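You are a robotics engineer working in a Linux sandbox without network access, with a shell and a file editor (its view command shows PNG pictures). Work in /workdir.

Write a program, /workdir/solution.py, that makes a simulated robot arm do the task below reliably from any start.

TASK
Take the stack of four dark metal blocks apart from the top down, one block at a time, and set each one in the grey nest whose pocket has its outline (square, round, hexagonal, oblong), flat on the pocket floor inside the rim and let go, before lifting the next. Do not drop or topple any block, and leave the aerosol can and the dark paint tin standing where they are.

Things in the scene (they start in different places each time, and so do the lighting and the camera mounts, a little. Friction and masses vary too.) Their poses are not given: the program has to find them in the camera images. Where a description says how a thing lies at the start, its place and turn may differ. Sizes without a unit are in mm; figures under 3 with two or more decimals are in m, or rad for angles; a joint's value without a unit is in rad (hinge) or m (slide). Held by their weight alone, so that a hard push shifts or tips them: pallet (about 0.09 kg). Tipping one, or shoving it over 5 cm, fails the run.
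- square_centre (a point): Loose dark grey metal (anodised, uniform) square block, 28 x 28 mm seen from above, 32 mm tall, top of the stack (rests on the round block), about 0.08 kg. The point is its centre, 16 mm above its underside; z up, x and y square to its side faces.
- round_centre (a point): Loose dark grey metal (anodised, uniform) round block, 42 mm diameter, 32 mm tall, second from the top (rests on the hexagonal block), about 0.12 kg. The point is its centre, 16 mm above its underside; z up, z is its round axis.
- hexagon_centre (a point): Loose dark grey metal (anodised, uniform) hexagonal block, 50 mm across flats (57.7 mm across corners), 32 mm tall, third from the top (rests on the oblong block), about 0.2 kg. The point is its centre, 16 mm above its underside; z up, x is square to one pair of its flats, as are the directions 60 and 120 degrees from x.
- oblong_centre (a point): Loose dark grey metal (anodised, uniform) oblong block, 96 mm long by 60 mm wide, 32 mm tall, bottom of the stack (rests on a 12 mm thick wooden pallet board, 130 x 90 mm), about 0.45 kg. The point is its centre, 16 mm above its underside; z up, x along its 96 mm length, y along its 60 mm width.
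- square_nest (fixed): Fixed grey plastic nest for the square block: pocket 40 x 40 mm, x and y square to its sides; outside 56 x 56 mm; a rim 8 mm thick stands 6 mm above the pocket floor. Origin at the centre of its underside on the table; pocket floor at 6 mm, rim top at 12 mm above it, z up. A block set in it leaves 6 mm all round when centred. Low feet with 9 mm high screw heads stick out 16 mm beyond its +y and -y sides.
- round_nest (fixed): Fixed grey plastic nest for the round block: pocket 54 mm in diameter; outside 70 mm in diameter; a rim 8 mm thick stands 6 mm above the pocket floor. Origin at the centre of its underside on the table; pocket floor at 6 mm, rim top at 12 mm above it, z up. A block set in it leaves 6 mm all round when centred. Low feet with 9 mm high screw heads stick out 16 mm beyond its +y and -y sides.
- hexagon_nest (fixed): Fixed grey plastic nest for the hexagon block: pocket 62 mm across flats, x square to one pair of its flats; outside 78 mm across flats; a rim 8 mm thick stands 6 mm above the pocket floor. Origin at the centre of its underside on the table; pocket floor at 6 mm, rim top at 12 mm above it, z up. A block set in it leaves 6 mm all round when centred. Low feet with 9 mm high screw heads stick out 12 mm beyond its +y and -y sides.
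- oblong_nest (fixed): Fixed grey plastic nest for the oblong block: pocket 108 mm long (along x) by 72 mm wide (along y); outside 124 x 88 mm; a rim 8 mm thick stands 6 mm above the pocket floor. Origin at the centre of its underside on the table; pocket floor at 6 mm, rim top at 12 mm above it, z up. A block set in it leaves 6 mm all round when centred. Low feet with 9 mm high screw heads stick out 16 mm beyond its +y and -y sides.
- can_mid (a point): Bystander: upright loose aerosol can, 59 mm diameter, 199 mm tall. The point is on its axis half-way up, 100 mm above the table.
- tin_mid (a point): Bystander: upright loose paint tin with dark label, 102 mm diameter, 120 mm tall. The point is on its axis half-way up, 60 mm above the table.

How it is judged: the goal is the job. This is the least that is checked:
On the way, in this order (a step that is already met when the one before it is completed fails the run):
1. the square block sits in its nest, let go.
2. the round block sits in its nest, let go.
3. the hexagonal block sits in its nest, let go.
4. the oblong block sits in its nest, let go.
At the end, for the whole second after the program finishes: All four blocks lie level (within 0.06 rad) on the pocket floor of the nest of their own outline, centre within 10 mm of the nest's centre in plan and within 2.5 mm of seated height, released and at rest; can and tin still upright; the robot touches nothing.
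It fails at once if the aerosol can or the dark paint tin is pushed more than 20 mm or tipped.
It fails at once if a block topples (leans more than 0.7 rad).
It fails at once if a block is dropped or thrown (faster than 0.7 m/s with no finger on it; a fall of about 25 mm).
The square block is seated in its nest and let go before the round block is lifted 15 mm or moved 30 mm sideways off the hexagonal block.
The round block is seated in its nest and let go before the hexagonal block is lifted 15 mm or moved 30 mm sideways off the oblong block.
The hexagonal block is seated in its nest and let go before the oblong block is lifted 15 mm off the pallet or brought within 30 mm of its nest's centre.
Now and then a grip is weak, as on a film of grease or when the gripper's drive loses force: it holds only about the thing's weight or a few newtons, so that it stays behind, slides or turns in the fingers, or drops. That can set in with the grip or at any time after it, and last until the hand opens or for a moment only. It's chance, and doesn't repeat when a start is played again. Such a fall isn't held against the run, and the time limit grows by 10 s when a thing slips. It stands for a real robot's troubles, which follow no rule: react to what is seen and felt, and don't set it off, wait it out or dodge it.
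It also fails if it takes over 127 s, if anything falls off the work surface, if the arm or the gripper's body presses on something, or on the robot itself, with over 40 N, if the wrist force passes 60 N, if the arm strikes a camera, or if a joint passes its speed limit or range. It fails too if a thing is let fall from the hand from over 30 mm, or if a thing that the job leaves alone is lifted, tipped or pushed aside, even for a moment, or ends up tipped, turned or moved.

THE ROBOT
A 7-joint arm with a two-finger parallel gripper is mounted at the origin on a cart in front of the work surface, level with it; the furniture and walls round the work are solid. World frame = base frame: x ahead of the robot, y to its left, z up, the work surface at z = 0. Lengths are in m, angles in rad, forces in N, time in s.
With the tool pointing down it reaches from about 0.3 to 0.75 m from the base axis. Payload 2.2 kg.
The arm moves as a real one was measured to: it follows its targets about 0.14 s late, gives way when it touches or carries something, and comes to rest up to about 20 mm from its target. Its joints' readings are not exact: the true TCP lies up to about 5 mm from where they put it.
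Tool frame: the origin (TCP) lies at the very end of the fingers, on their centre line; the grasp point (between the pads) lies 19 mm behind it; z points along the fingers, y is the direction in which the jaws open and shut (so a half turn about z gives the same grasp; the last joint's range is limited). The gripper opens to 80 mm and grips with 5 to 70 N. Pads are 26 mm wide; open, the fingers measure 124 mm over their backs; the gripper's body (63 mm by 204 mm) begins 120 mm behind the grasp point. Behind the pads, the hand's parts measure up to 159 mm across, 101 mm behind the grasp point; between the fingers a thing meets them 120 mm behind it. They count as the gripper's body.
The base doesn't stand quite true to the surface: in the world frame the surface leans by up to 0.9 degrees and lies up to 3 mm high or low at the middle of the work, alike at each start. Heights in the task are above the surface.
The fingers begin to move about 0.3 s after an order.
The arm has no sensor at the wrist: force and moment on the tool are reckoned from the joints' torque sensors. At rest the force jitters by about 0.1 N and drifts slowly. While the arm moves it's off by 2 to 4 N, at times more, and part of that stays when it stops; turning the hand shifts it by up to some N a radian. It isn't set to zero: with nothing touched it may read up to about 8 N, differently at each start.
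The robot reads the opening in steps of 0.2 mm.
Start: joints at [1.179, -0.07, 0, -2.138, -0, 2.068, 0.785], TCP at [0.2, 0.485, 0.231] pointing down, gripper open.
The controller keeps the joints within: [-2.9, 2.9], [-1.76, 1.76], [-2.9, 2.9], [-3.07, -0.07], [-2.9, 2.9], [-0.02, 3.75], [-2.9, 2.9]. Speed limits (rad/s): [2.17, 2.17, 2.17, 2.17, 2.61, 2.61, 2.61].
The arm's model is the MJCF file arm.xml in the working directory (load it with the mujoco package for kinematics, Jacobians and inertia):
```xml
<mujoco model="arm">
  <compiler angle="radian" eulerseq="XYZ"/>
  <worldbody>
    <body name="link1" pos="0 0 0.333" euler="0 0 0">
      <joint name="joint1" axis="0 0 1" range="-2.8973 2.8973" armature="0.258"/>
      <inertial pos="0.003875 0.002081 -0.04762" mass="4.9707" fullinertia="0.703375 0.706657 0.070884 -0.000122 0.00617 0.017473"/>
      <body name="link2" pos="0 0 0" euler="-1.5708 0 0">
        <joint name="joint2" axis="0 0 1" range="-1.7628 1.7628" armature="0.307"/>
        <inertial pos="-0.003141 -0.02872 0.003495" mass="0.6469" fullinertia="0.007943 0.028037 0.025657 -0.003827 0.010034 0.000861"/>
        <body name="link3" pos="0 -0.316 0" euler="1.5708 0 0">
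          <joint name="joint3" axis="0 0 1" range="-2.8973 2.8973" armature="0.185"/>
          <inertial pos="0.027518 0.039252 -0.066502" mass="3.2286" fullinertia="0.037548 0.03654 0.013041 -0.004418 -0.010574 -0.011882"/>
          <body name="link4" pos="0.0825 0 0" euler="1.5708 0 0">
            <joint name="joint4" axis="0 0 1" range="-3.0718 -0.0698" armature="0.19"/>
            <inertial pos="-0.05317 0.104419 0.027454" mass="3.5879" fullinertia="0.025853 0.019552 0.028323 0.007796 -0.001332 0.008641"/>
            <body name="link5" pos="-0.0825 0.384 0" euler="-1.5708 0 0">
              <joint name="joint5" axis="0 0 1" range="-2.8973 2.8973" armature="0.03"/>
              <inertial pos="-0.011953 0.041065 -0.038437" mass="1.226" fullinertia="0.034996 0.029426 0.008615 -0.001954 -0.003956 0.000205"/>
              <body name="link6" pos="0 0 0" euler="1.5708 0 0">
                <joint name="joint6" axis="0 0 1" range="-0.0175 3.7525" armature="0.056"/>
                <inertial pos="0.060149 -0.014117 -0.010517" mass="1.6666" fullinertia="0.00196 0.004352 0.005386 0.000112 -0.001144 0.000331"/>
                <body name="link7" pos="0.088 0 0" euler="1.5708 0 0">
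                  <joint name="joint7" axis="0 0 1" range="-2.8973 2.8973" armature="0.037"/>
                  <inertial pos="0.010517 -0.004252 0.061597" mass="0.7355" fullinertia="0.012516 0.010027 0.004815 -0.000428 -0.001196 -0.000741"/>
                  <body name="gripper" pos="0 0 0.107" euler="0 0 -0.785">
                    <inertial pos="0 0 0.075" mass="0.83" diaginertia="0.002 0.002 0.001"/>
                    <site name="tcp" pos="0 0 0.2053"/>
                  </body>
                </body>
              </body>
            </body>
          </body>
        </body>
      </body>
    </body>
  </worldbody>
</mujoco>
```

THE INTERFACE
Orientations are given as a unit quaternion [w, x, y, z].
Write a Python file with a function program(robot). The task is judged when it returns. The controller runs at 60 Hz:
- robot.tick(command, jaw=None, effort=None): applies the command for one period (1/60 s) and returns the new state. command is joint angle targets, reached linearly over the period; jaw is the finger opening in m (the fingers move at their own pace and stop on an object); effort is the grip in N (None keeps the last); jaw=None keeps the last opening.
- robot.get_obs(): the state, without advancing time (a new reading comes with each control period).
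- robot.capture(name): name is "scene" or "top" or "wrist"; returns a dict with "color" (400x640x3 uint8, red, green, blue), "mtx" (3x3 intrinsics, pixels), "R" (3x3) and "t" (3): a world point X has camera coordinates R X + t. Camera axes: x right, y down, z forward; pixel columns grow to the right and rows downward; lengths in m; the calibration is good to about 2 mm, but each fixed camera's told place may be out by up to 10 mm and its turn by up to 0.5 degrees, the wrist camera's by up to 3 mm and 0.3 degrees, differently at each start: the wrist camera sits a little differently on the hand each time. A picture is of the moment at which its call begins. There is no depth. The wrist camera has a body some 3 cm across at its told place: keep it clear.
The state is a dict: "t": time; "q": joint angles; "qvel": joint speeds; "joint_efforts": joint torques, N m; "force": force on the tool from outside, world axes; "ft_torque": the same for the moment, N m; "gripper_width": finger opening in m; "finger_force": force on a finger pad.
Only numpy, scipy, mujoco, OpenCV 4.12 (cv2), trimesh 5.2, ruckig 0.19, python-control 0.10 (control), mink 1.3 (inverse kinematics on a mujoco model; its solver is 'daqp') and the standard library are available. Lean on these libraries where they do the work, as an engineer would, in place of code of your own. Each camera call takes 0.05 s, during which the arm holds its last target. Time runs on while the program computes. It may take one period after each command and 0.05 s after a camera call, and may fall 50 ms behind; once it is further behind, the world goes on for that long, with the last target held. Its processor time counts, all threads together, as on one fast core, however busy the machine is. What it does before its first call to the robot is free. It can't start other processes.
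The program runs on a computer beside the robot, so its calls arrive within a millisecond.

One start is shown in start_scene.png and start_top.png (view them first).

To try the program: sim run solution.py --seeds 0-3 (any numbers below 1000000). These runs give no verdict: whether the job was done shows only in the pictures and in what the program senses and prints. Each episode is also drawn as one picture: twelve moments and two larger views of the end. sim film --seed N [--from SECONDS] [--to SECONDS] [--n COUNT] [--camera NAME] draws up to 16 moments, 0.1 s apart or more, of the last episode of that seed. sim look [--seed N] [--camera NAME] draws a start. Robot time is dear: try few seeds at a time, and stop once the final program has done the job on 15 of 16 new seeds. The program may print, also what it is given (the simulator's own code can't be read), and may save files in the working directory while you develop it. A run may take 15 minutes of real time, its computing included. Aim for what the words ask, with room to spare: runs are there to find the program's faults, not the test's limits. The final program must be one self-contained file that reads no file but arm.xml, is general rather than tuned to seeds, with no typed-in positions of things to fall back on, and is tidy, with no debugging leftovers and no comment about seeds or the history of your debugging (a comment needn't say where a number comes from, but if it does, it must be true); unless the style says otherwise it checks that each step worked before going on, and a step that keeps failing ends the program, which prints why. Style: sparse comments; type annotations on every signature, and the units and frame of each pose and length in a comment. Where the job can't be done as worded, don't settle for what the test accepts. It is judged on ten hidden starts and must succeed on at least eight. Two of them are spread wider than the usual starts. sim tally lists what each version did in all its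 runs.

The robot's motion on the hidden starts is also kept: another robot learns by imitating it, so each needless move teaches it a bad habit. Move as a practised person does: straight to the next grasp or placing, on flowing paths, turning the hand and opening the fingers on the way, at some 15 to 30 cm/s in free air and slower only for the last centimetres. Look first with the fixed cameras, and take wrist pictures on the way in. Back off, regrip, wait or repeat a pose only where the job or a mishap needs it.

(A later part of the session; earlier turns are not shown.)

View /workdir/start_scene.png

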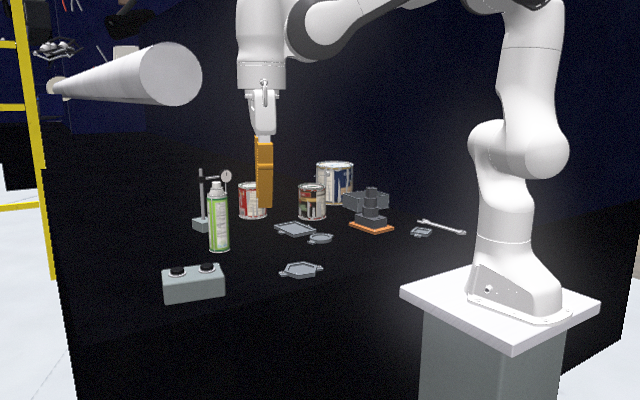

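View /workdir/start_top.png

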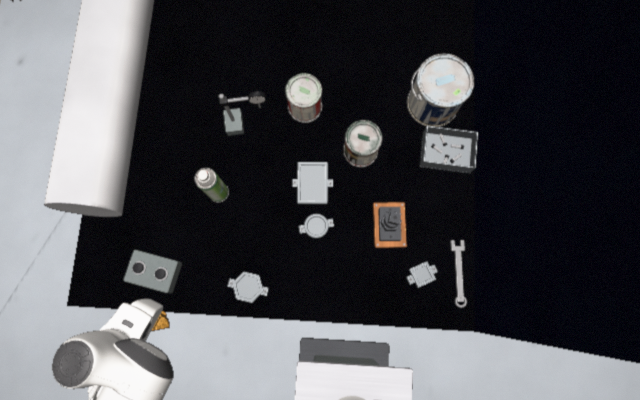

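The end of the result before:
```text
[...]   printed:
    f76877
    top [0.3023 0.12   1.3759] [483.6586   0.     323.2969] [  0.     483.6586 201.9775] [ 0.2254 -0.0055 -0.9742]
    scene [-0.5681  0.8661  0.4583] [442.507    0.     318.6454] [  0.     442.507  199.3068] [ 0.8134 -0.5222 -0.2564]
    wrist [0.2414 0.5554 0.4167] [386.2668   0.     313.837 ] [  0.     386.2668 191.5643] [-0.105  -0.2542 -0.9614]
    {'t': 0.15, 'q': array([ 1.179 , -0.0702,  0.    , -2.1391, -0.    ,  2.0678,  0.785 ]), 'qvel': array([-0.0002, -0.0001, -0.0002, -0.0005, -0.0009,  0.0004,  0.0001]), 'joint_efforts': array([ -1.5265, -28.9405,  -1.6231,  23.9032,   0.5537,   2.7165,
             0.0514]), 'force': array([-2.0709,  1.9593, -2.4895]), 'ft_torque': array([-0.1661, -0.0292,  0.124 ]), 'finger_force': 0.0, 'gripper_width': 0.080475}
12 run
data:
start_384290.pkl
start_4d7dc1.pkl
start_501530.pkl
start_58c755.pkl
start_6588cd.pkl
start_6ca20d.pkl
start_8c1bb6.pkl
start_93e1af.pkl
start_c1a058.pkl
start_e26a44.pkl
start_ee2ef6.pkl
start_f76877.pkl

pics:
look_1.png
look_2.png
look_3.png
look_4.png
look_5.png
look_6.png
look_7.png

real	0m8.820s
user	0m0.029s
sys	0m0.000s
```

```bash
cd /workdir; i=0; for h in 6588cd c1a058 8c1bb6 384290 e26a44 ee2ef6 4d7dc1 58c755 6ca20d 93e1af 501530 f76877; do mv data/start_$h.pkl data/s$i.pkl; i=$((i+1)); done
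cat > v.py <<'E'
import pickle,cv2,numpy as np,mujoco
np.set_printoptions(precision=4,suppress=True)
ims=[];sc=[]
for i in range(12):
    d=pickle.load(open(f'data/s{i}.pkl','rb'));c=d['top']
    X,Y=np.meshgrid(np.arange(0.95,0.2,-0.002),np.arange(0.55,-0.4,-0.002),indexing='ij')
    P=np.stack([X,Y,0*X+.01],-1)@c['R'].T+c['t'];u=P@c['mtx'].T;u=(u[...,:2]/u[...,2:]).astype('f4')
    im=cv2.remap(c['color'],u[...,0],u[...,1],cv2.INTER_CUBIC)
    for x in np.arange(.3,.95,.1):
        for y in np.arange(-.3,.55,.1): cv2.circle(im,(int((.55-y)/.002),int((.95-x)/.002)),1,(255,0,0) if abs(y)>.01 else (0,255,0),-1)
    ims.append(im[...,::-1])
    sc.append(cv2.resize(d['scene']['color'][140:300,170:470,::-1],None,fx=2.5,fy=2.5,interpolation=cv2.INTER_CUBIC))
cv2.imwrite('m.png',np.vstack([np.hstack(ims[i:i+4]) for i in (0,4,8)]))
cv2.imwrite('m2.png',np.vstack([np.hstack(sc[i:i+2]) for i in (0,2,4)]))
m=mujoco.MjModel.from_xml_path('arm.xml');D=mujoco.MjData(m);D.qpos[:]=d['obs']['q'];mujoco.mj_forward(m,D)
R=D.site_xmat[0].reshape(3,3);p=D.site_xpos[0];c=d['wrist']
print(R,p);print(R.T@(-c['R'].T@c['t']-p));print(R.T@c['R'].T)
E
python v.py
```

View /workdir/m.png

View /workdir/m2.png

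```text
[[ 0.3818  0.9242 -0.0004]
 [ 0.9242 -0.3818 -0.001 ]
 [-0.0011 -0.     -1.    ]] [0.2003 0.4848 0.2306]
[ 0.0807  0.0111 -0.1861]
[[-0.0005 -0.9617 -0.274 ]
 [ 1.     -0.0005 -0.    ]
 [-0.0001 -0.274   0.9617]]
```

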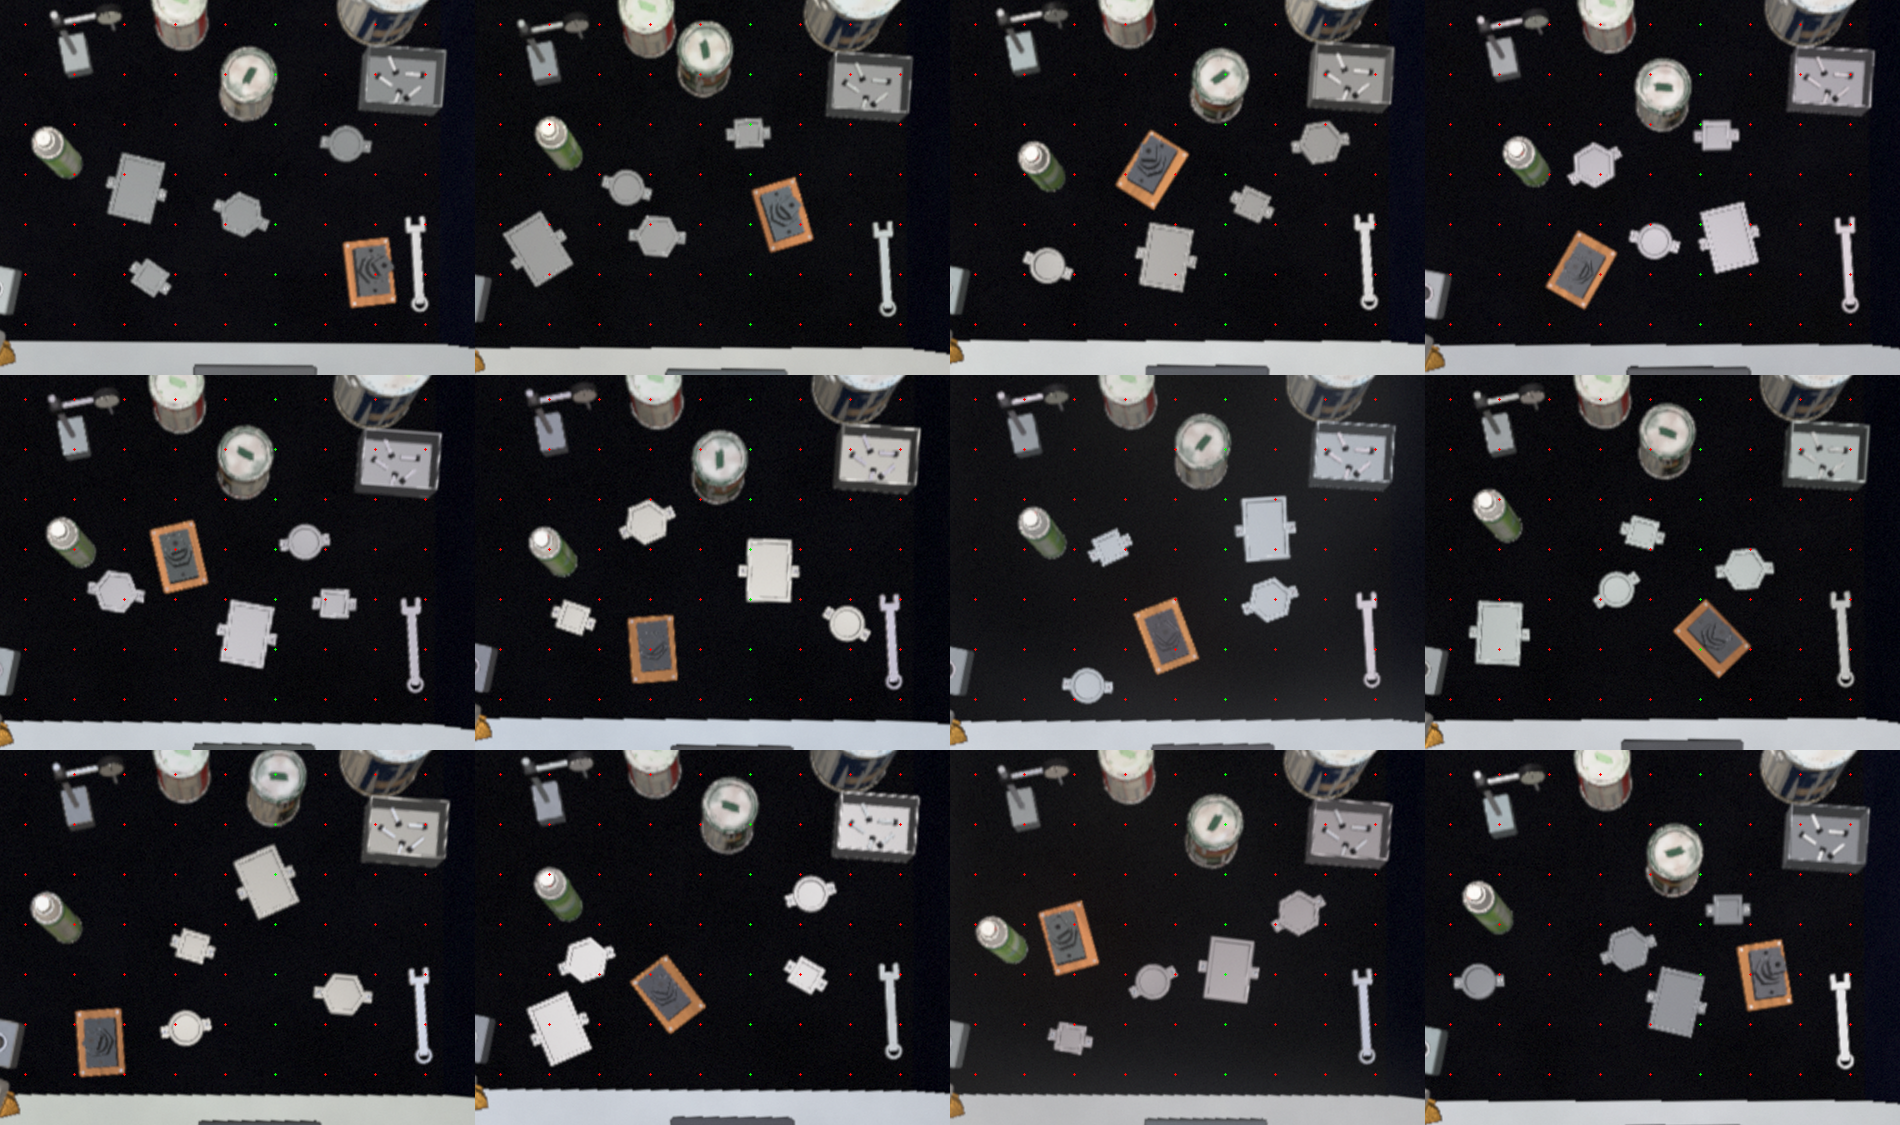

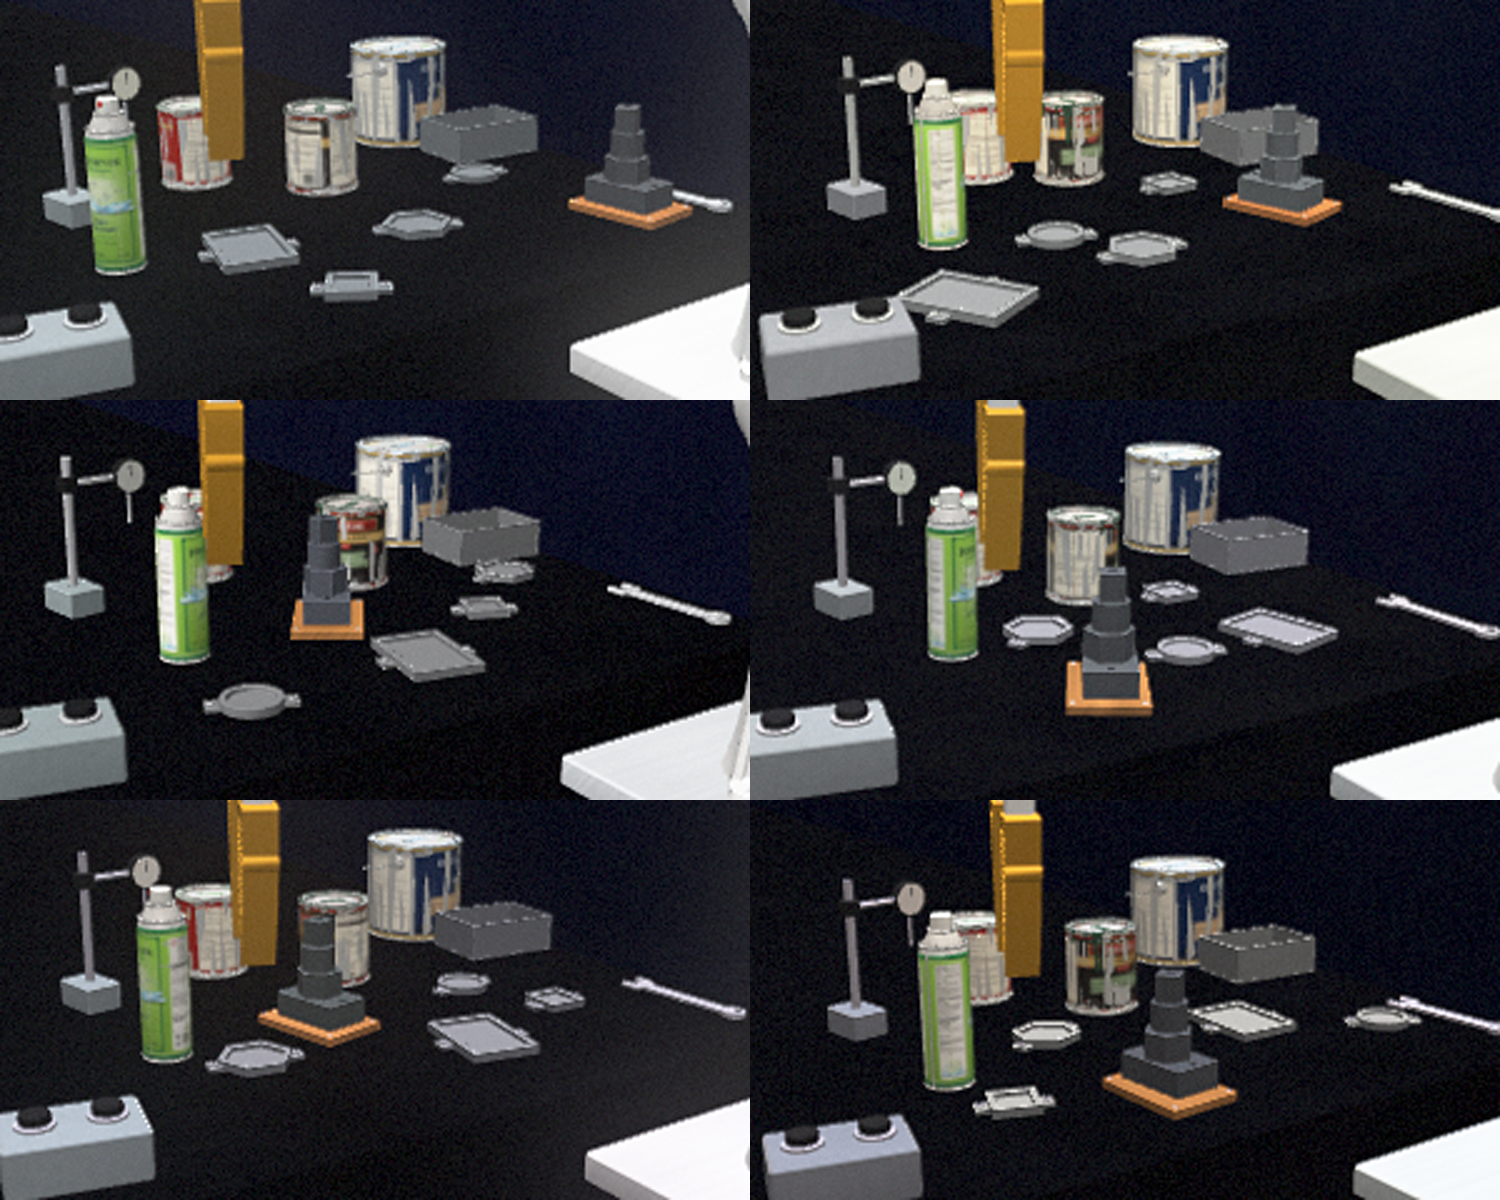

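```bash
cd /workdir; cat > ex.py <<'E'
import pickle,numpy as np,mujoco
from scipy.spatial.transform import Rotation as Ro
m=mujoco.MjModel.from_xml_path('arm.xml');D=mujoco.MjData(m)
def fk(q):
    D.qpos[:]=q;mujoco.mj_kinematics(m,D);mujoco.mj_comPos(m,D);return D.site_xpos[0].copy(),D.site_xmat[0].reshape(3,3).copy()
def ik(x,q):
    c,s=np.cos(x[3]),np.sin(x[3]);Rt=np.array([[c,s,0],[s,-c,0],[0,0,-1]])
    for _ in range(3):
        p,R=fk(q);J=np.zeros((6,7));mujoco.mj_jacSite(m,D,J[:3],J[3:],0);J[:,2]=0
        q=q+np.linalg.pinv(J)@np.r_[x[:3]-p,Ro.from_matrix(Rt@R.T).as_rotvec()]
    return q
def program(robot):
    o=robot.get_obs();q=o['q'].copy();p,R=fk(q);x=np.r_[p,np.arctan2(R[1,0],R[0,0])]
    log=[];pics=[]
    def go(g,T,hold=0.8,jaw=None,snap=()):
        nonlocal x,q
        g=np.array(g);n=int(T*60)
        for i in range(1,n+1+int(hold*60)):
            s=min(i/n,1);s=s**3*(10-15*s+6*s*s);q=ik(x+(g-x)*s,q);o=robot.tick(q,jaw=jaw);log.append((q,o))
            if i in snap: pics.append((o,robot.capture('wrist')))
        x=g;pics.append((o,robot.capture('wrist')))
    go([.42,.19,.24,0],2,snap=(70,))
    go([.40,.195,.17,0],.8)
    go([.40,.195,.17,1.2],1.2,jaw=.05)
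    go([.56,-.04,.15,0],1.6,jaw=.028)
    go([.56,-.04,.06,0],.8,jaw=.06)
    go([.565,-.04,.06,0],.4,jaw=0)
    pics.append((o,robot.capture('scene')))
    go([.565,-.04,.06,-.6],.8,jaw=.08,hold=1.2)
    pics.append((o,robot.capture('scene')))
    pickle.dump((log,pics),open('data/ex.pkl','wb'))
E
sim run ex.py --seeds 5; cat > v2.py <<'E'
import pickle,cv2,numpy as np
from ex import *
np.set_printoptions(precision=1,suppress=True,linewidth=200)
log,pics=pickle.load(open('data/ex.pkl','rb'))
im=[c['color'][...,::-1] for o,c in pics];im+=[im[0]*0]*2
cv2.imwrite('m.png',np.vstack([np.hstack(im[i:i+3]) for i in (0,3,6,9)]))
for q,o in log[::8]: print('%.2f'%o['t'],(o['q']-q)*1e3,(fk(o['q'])[0]-fk(q)[0])*1e3,o['force'],'%.1f %.1f'%(o['gripper_width']*1e3,o['finger_force']))
E
python v2.py; python -c "import matplotlib"
```

View /workdir/m.png

```text
seed 5: ran (15.4 s)
  peaks (forces smoothed over 0.04 s; joint_speed as a share of its limit): {'wrist_N': 1.54, 'joint_speed': 0.68}
seed 5 drawn, picture: /workdir/pics/film_13_5.png
1 run
0.02 [-0.   1.  -0.   1.4  0.  -1.5 -0. ] [0. 0. 0.] [-0.3 -2.1 -0.8] 80.5 0.0
0.15 [ 2.3  3.1 -0.   3.5  0.  -1.8 -2.2] [-0.9  1.  -0.2] [-0.5 -2.4 -0.4] 80.5 0.0
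0.28 [ 12.8  13.6  -0.1  14.1   0.   -2.9 -13. ] [-4.7  5.9 -0.9] [-1.5 -2.4 -0.3] 80.5 0.0
0.42 [ 29.3  36.3  -0.7  35.2   0.   -5.  -32.1] [-9.6 14.8 -2.9] [-0.2  0.  -0.3] 80.5 0.0
0.55 [ 47.7  66.6  -2.   61.3  -0.   -7.2 -48.1] [-13.6  25.5  -6.3] [-1.5  1.8 -1.6] 80.5 0.0
0.68 [ 66.2  89.5  -3.8  80.4   0.   -8.4 -61.4] [-16.4  34.8  -8.4] [-0.  -2.  -1.6] 80.5 0.0
0.82 [ 83.2  97.8  -6.   86.6   0.   -7.5 -71. ] [-18.1  41.1  -8.3] [-0.8 -1.9 -0.3] 80.5 0.0
0.95 [ 96.3  91.7  -8.4  79.5   0.   -4.9 -76.5] [-18.7  44.   -7.2] [ 1.1 -1.8 -0.7] 80.5 0.0
1.08 [102.7  75.3 -10.4  62.6   0.   -1.3 -78.4] [-18.4  43.2  -6.1] [ 1.1 -1.8 -0.6] 80.5 0.0
1.27 [ 68.2  46.2 -11.8  34.1  -0.    2.  -70.1] [-8.7 26.9 -5.1] [ 1.  -1.4 -1.4] 80.5 0.0
1.40 [ 82.3  32.4 -11.9  19.4   0.    4.6 -70.4] [-13.5  30.2  -5.4] [ 1.  -2.7 -1.4] 80.5 0.0
1.53 [ 77.9  22.1 -11.9   7.8   0.    6.4 -61.8] [-13.2  27.8  -5.9] [ 1.2 -2.6 -0.7] 80.5 0.0
1.67 [ 56.4  12.2 -11.9  -3.3   0.    7.7 -56.2] [-10.   18.3  -6.5] [ 2.6 -2.8 -1.9] 80.5 0.0
1.80 [ 32.7   4.9 -11.9 -11.4   0.    8.4 -48.7] [-6.8  7.9 -6.8] [ 2.  -2.3 -1. ] 80.5 0.0
1.93 [ 15.7   1.6 -11.9 -14.3  -0.    8.7 -38.2] [-4.1  0.6 -6.6] [ 2.6 -2.7 -1.2] 80.5 0.0
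2.07 [  8.    1.2 -11.9 -13.7  -0.    8.8 -28.4] [-2.3 -2.5 -6.1] [ 2.6 -3.  -2.1] 80.5 0.0
2.20 [  7.7   1.2 -11.9 -13.2   0.    8.8 -22.9] [-2.1 -2.5 -5.9] [ 1.5 -2.4 -2.6] 80.5 0.0
2.33 [  7.7   1.2 -11.9 -13.2   0.    8.8 -21.3] [-2.1 -2.5 -5.9] [ 1.8 -2.3 -2.3] 80.5 0.0
2.47 [  7.7   1.2 -11.9 -13.1   0.    8.8 -20.8] [-2.1 -2.5 -5.9] [ 1.6 -2.2 -2.1] 80.5 0.0
2.60 [  7.8   1.2 -11.9 -13.2   0.    8.8 -20.7] [-2.1 -2.5 -5.9] [ 1.8 -2.4 -2.1] 80.5 0.0
2.73 [  7.8   1.2 -11.9 -13.2  -0.    8.8 -20.7] [-2.1 -2.5 -5.9] [ 1.7 -2.5 -2. ] 80.5 0.0
2.92 [  7.7   1.2 -11.9 -13.1   0.    8.8 -20.6] [-2.1 -2.5 -5.9] [ 1.8 -2.4 -2.2] 80.5 0.0
3.05 [  6.4   0.6 -11.9  -4.7   0.   -0.3 -22. ] [-1.1 -2.7 -2.5] [ 1.6 -2.3 -2.1] 80.5 0.0
3.18 [  1.   -2.8 -11.7  26.8   0.  -36.1 -26.6] [ 2.3 -3.8 10.5] [ 2.  -3.1 -0.9] 80.5 0.0
3.32 [ -7.5 -10.   -9.5  55.2   0.  -71.6 -31.7] [ 6.2 -5.2 23.5] [ 2.4 -4.5  1.6] 80.5 0.0
3.45 [-14.4 -13.6  -5.2  55.1   0.  -75.2 -33.4] [ 7.3 -6.1 24.3] [ 3.2 -4.5 -0.5] 80.5 0.0
3.58 [-13.1  -7.4  -3.3  33.1   0.  -51.1 -30.1] [ 4.1 -6.  13.5] [ 3.4 -4.7  0.4] 80.5 0.0
3.72 [ -8.5   3.4  -3.1  10.1   0.  -22.2 -25.6] [-0.1 -5.6  1. ] [ 3.4 -4.2  0.2] 80.5 0.0
3.85 [ -7.2   6.5  -3.1   3.8   0.  -14.  -24.4] [-1.3 -5.5 -2.4] [ 2.4 -6.   0.4] 80.5 0.0
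3.98 [ -7.2   6.5  -3.1   3.8   0.  -12.6 -24.5] [-0.9 -5.3 -2.3] [ 2.5 -5.7  0.8] 80.5 0.0
4.12 [ -7.2   6.5  -3.1   3.8   0.  -12.3 -24.5] [-0.8 -5.3 -2.3] [ 2.5 -5.8  0.7] 80.5 0.0
4.25 [ -7.2   6.5  -3.1   3.8   0.  -12.3 -24.4] [-0.8 -5.3 -2.3] [ 2.2 -5.7  0.7] 80.5 0.0
4.38 [ -7.2   6.5  -3.1   3.8   0.  -12.3 -24.5] [-0.8 -5.3 -2.3] [ 2.3 -5.9  0.7] 80.5 0.0
4.57 [ -7.2   6.5  -3.1   3.8   0.  -12.2 -24.4] [-0.8 -5.3 -2.3] [ 2.5 -5.8  0.8] 80.5 0.0
4.70 [ -7.2   6.5  -3.1   3.8   0.  -12.3  -5.2] [-0.8 -5.3 -2.3] [ 2.3 -6.   0.9] 80.5 0.0
4.83 [ -6.5   6.5  -2.8   3.8   0.  -12.2  72. ] [-1.  -4.9 -2.3] [ 2.8 -5.9  0.3] 80.5 0.0
4.97 [ -5.4   6.5  -2.4   3.8   0.  -12.2 158.9] [-1.3 -4.3 -2.3] [ 2.5 -3.6  1. ] 72.9 0.0
5.10 [ -5.3   6.5  -2.3   3.8   0.  -12.2 226.2] [-1.3 -4.3 -2.3] [ 3.7 -2.6  0.4] 59.8 0.0
5.23 [ -5.3   6.5  -2.3   3.8   0.  -12.1 255.9] [-1.3 -4.2 -2.3] [ 2.4 -4.   1.9] 50.9 0.0
5.37 [ -5.3   6.5  -2.3   3.8   0.  -11.8 239.3] [-1.2 -4.2 -2.2] [ 3.2 -4.1  0.1] 50.1 0.0
5.50 [ -5.3   6.5  -2.3   3.8   0.  -11.4 181.7] [-1.1 -4.1 -2.2] [ 2.9 -5.9 -1.1] 50.0 0.0
5.63 [ -5.3   6.5  -2.3   3.8   0.  -11.2 103.4] [-1.  -4.1 -2.2] [ 1.4 -6.1 -0.9] 50.0 0.0
5.77 [ -5.3   6.5  -2.3   3.8   0.  -11.1  39.9] [-1.  -4.1 -2.2] [ 2.2 -5.4 -0.2] 50.0 0.0
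5.90 [ -5.3   6.5  -2.3   3.8   0.  -11.   16.8] [-1.  -4.1 -2.2] [ 1.8 -5.3  0.2] 50.0 0.0
6.03 [ -5.3   6.5  -2.3   3.8  -0.  -11.   10.5] [-1.  -4.1 -2.2] [ 1.9 -4.7  0.2] 50.0 0.0
6.17 [ -5.3   6.5  -2.3   3.8   0.  -11.    8.8] [-1.  -4.1 -2.2] [ 2.  -4.8  0.3] 50.0 0.0
6.30 [ -5.3   6.5  -2.4   3.8   0.  -11.    8.4] [-1.  -4.1 -2.2] [ 1.9 -4.9  0.4] 50.0 0.0
6.43 [ -5.3   6.5  -2.3   3.8   0.  -11.    8.2] [-1.  -4.1 -2.2] [ 1.9 -4.5  0.2] 50.0 0.0
6.62 [ -5.3   6.5  -2.3   3.8   0.  -11.    8.2] [-1.  -4.1 -2.2] [ 1.9 -4.8  0.2] 50.0 0.0
6.75 [ -0.8   5.4  -2.3   3.1   0.  -11.4   4.2] [-2.1 -2.4 -2. ] [ 2.1 -4.9  0.3] 50.0 0.0
6.88 [ 20.6  -0.5  -2.3  -0.9  -0.  -12.7 -15.6] [-7.4  5.6 -1.3] [ 1.3 -4.2  0.2] 50.0 0.0
7.02 [ 51.9 -14.7  -2.3 -11.4   0.  -14.2 -45.1] [-15.8  17.4   0.4] [-1.1 -1.  -2.2] 42.4 0.0
7.15 [ 76.5 -39.3  -2.4 -32.8   0.  -12.8 -72.5] [-24.4  26.8   2.3] [-0.8 -1.8 -1.5] 30.3 0.0
7.28 [ 89.8 -67.6  -3.3 -61.1   0.   -8.6 -99.6] [-31.6  32.6   3.7] [-1.3 -1.8 -2.7] 28.1 0.0
7.42 [  91.5  -90.8   -4.5  -86.3    0.    -3.3 -121.5] [-35.6  35.2   5.2] [-0.6 -0.1 -0.8] 27.9 0.0
7.55 [  82.8 -103.2   -5.1 -103.5    0.     3.1 -133.1] [-36.4  34.6   6. ] [ 1.  -1.2 -1.1] 27.9 0.0
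7.68 [  66.9 -101.4   -5.3 -108.5    0.     9.9 -131.1] [-33.9  30.3   5.5] [ 0.8 -2.9 -0.2] 27.9 0.0
7.82 [  47.4  -85.5   -5.3  -99.4   -0.    17.9 -115. ] [-27.7  22.7   3.5] [ 1.5 -2.  -2.9] 27.9 0.0
7.95 [ 28.  -59.5  -5.3 -78.    0.   24.4 -88.4] [-19.2  13.3   0.5] [ 1.4 -1.4 -0.6] 27.9 0.0
8.08 [ 11.9 -31.   -5.3 -50.8   0.   27.4 -58.2] [-10.4   4.3  -2.7] [ 2.5 -2.2  0.9] 27.9 0.0
8.22 [  3.2 -10.2  -5.3 -29.1   0.   27.1 -34.7] [-4.  -1.  -4.7] [ 1.2 -3.2 -0.2] 27.9 0.0
8.35 [  2.6  -4.1  -5.3 -21.4   0.   25.  -24.3] [-2.  -1.5 -4.9] [ 1.7 -2.7  0. ] 27.9 0.0
8.48 [  2.6  -4.1  -5.3 -19.9   0.   23.6 -21.2] [-1.7 -1.5 -4.4] [ 2.  -2.8 -0.4] 27.9 0.0
8.62 [  2.7  -4.1  -5.3 -19.7   0.   23.3 -20.4] [-1.7 -1.5 -4.3] [ 2.2 -2.6 -0.6] 27.9 0.0
8.75 [  2.7  -4.1  -5.3 -19.6   0.   23.2 -20.2] [-1.7 -1.5 -4.3] [ 2.4 -2.7 -0.4] 27.9 0.0
8.88 [  2.6  -4.1  -5.3 -19.7   0.   23.2 -20.1] [-1.7 -1.5 -4.3] [ 2.1 -2.6 -0.1] 27.9 0.0
9.07 [  2.6  -4.1  -5.3 -19.6   0.   23.2 -20.1] [-1.7 -1.5 -4.3] [ 2.1 -2.7 -0.3] 27.9 0.0
9.20 [  2.7 -10.1  -5.3 -15.3   0.   12.8 -20.1] [-1.7 -1.5  0.1] [ 2.4 -2.7 -0.3] 27.9 0.0
9.33 [  2.7 -31.9  -5.3   0.5  -0.  -28.1 -20.1] [-2.3 -1.4 15.6] [ 3.1 -3.5  2.7] 27.9 0.0
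9.47 [  2.7 -55.3  -5.3  15.9   0.  -72.9 -20.1] [-2.8 -1.4 31.3] [ 2.8 -4.   2.6] 35.7 0.0
9.60 [  2.6 -59.6  -5.3  13.7  -0.  -76.2 -20.1] [-2.3 -1.5 32.4] [ 3.  -4.1  2.5] 48.7 0.0
9.73 [  2.7 -34.5  -5.3   5.9   0.  -48.6 -20. ] [-3.1 -1.5 17.5] [ 3.8 -3.3  1. ] 58.8 0.0
9.87 [  2.7   1.5  -5.3   4.3  -0.  -17.3 -20. ] [-3.5 -1.5 -0.6] [ 2.8 -3.4  0.3] 59.9 0.0
10.00 [  2.7  14.5  -5.3   4.3   0.   -6.6 -19.9] [-3.8 -1.5 -7. ] [ 3.9 -4.  -0.7] 59.9 0.0
10.13 [  2.6  14.5  -5.3   4.5   0.   -5.2 -19.9] [-3.3 -1.6 -6.8] [ 4.1 -3.7 -0.6] 59.9 0.0
10.27 [  2.6  14.5  -5.3   4.5   0.   -4.8 -19.9] [-3.2 -1.6 -6.8] [ 3.9 -3.7 -1. ] 59.9 0.0
10.40 [  2.7  14.6  -5.3   4.5   0.   -4.8 -19.9] [-3.1 -1.6 -6.8] [ 4.  -3.9 -0.9] 59.9 0.0
10.53 [  2.6  14.5  -5.3   4.5   0.   -4.7 -19.9] [-3.1 -1.6 -6.8] [ 4.1 -3.7 -1. ] 59.9 0.0
10.72 [  2.6  14.5  -5.3   4.4   0.   -4.7 -19.9] [-3.1 -1.6 -6.8] [ 4.1 -3.9 -0.7] 59.9 0.0
10.85 [  2.5  11.2  -5.3  -0.7   0.   -2.9 -20.1] [-4.5 -1.6 -6.8] [ 4.1 -3.8 -0.6] 59.9 0.0
10.98 [  2.1   4.3  -5.3 -10.3   0.    0.8 -20.4] [-6.8 -1.6 -6.4] [ 3.7 -3.5 -1.2] 59.9 0.0
11.12 [  2.    2.4  -5.3  -9.8   0.    1.8 -20.4] [-5.7 -1.8 -5.1] [ 3.7 -3.9 -2.1] 52.4 0.0
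11.25 [  2.    2.4  -5.3  -7.7   0.    1.8 -20.3] [-4.5 -1.8 -4.2] [ 3.8 -4.2 -2.3] 39.4 0.0
11.38 [  2.    2.4  -5.3  -7.4   0.    1.8 -20.3] [-4.3 -1.8 -4.1] [ 3.9 -3.9 -2.7] 26.1 0.0
11.52 [  2.    2.4  -5.3  -7.4   0.    1.8 -20.3] [-4.4 -1.8 -4.1] [ 3.8 -3.9 -2.7] 12.8 0.0
11.65 [  2.    2.4  -5.3  -7.4   0.    1.8 -20.3] [-4.4 -1.9 -4.1] [ 4.2 -3.9 -2.6] 1.5 0.0
11.78 [  2.    2.4  -5.3  -7.4   0.    1.8 -20.3] [-4.4 -1.8 -4.1] [ 3.7 -3.9 -2.7] 0.4 0.0
12.02 [  2.    2.4  -5.3  -7.4   0.    1.8 -20.4] [-4.4 -1.9 -4.1] [ 3.9 -4.  -2.6] 0.4 0.0
12.15 [  2.    2.4  -5.3  -7.4   0.    1.8 -46.2] [-4.3 -1.9 -4.1] [ 3.7 -4.1 -2.5] 0.4 0.0
12.28 [   2.     2.4   -5.3   -7.4    0.     1.8 -119.8] [-4.3 -1.8 -4.1] [ 2.8 -5.  -2.4] 0.4 0.0
12.42 [   2.     2.4   -5.3   -7.4    0.     1.8 -184.7] [-4.4 -1.8 -4.1] [ 2.9 -4.4 -1.4] 8.1 0.0
12.55 [   2.     2.4   -5.3   -7.4    0.     1.8 -191.2] [-4.4 -1.9 -4.1] [ 0.9 -4.6 -1.3] 21.1 0.0
12.68 [   2.     2.4   -5.3   -7.4    0.     1.8 -133.4] [-4.4 -1.9 -4.1] [ 2.1 -6.4 -0.6] 34.4 0.0
12.82 [  2.    2.4  -5.3  -7.4   0.    1.8 -60.3] [-4.3 -1.9 -4.1] [ 0.7 -4.5  0.7] 47.7 0.0
12.95 [  2.    2.4  -5.3  -7.4  -0.    1.8 -31.1] [-4.3 -1.9 -4.1] [ 1.9 -4.5 -0.2] 61.0 0.0
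13.08 [  2.    2.4  -5.3  -7.4   0.    1.8 -23.3] [-4.3 -1.8 -4.1] [ 2.2 -4.5 -0.3] 74.4 0.0
13.22 [  2.    2.4  -5.3  -7.4   0.    1.8 -21.1] [-4.3 -1.9 -4.1] [ 1.9 -5.  -0.7] 79.7 0.0
13.35 [  2.    2.4  -5.4  -7.4   0.    1.8 -20.6] [-4.3 -1.9 -4.1] [ 2.2 -4.8 -0.8] 79.9 0.0
13.48 [  2.    2.4  -5.3  -7.4   0.    1.8 -20.4] [-4.4 -1.9 -4.1] [ 2.1 -4.9 -1. ] 79.9 0.0
13.62 [  2.    2.4  -5.3  -7.4   0.    1.8 -20.4] [-4.3 -1.9 -4.1] [ 2.  -5.  -0.9] 79.9 0.0
13.75 [  2.    2.4  -5.3  -7.4   0.    1.8 -20.4] [-4.4 -1.9 -4.1] [ 2.1 -5.  -0.9] 79.9 0.0
13.88 [  2.    2.4  -5.3  -7.4  -0.    1.8 -20.4] [-4.3 -1.9 -4.1] [ 2.  -4.9 -0.8] 79.9 0.0
```

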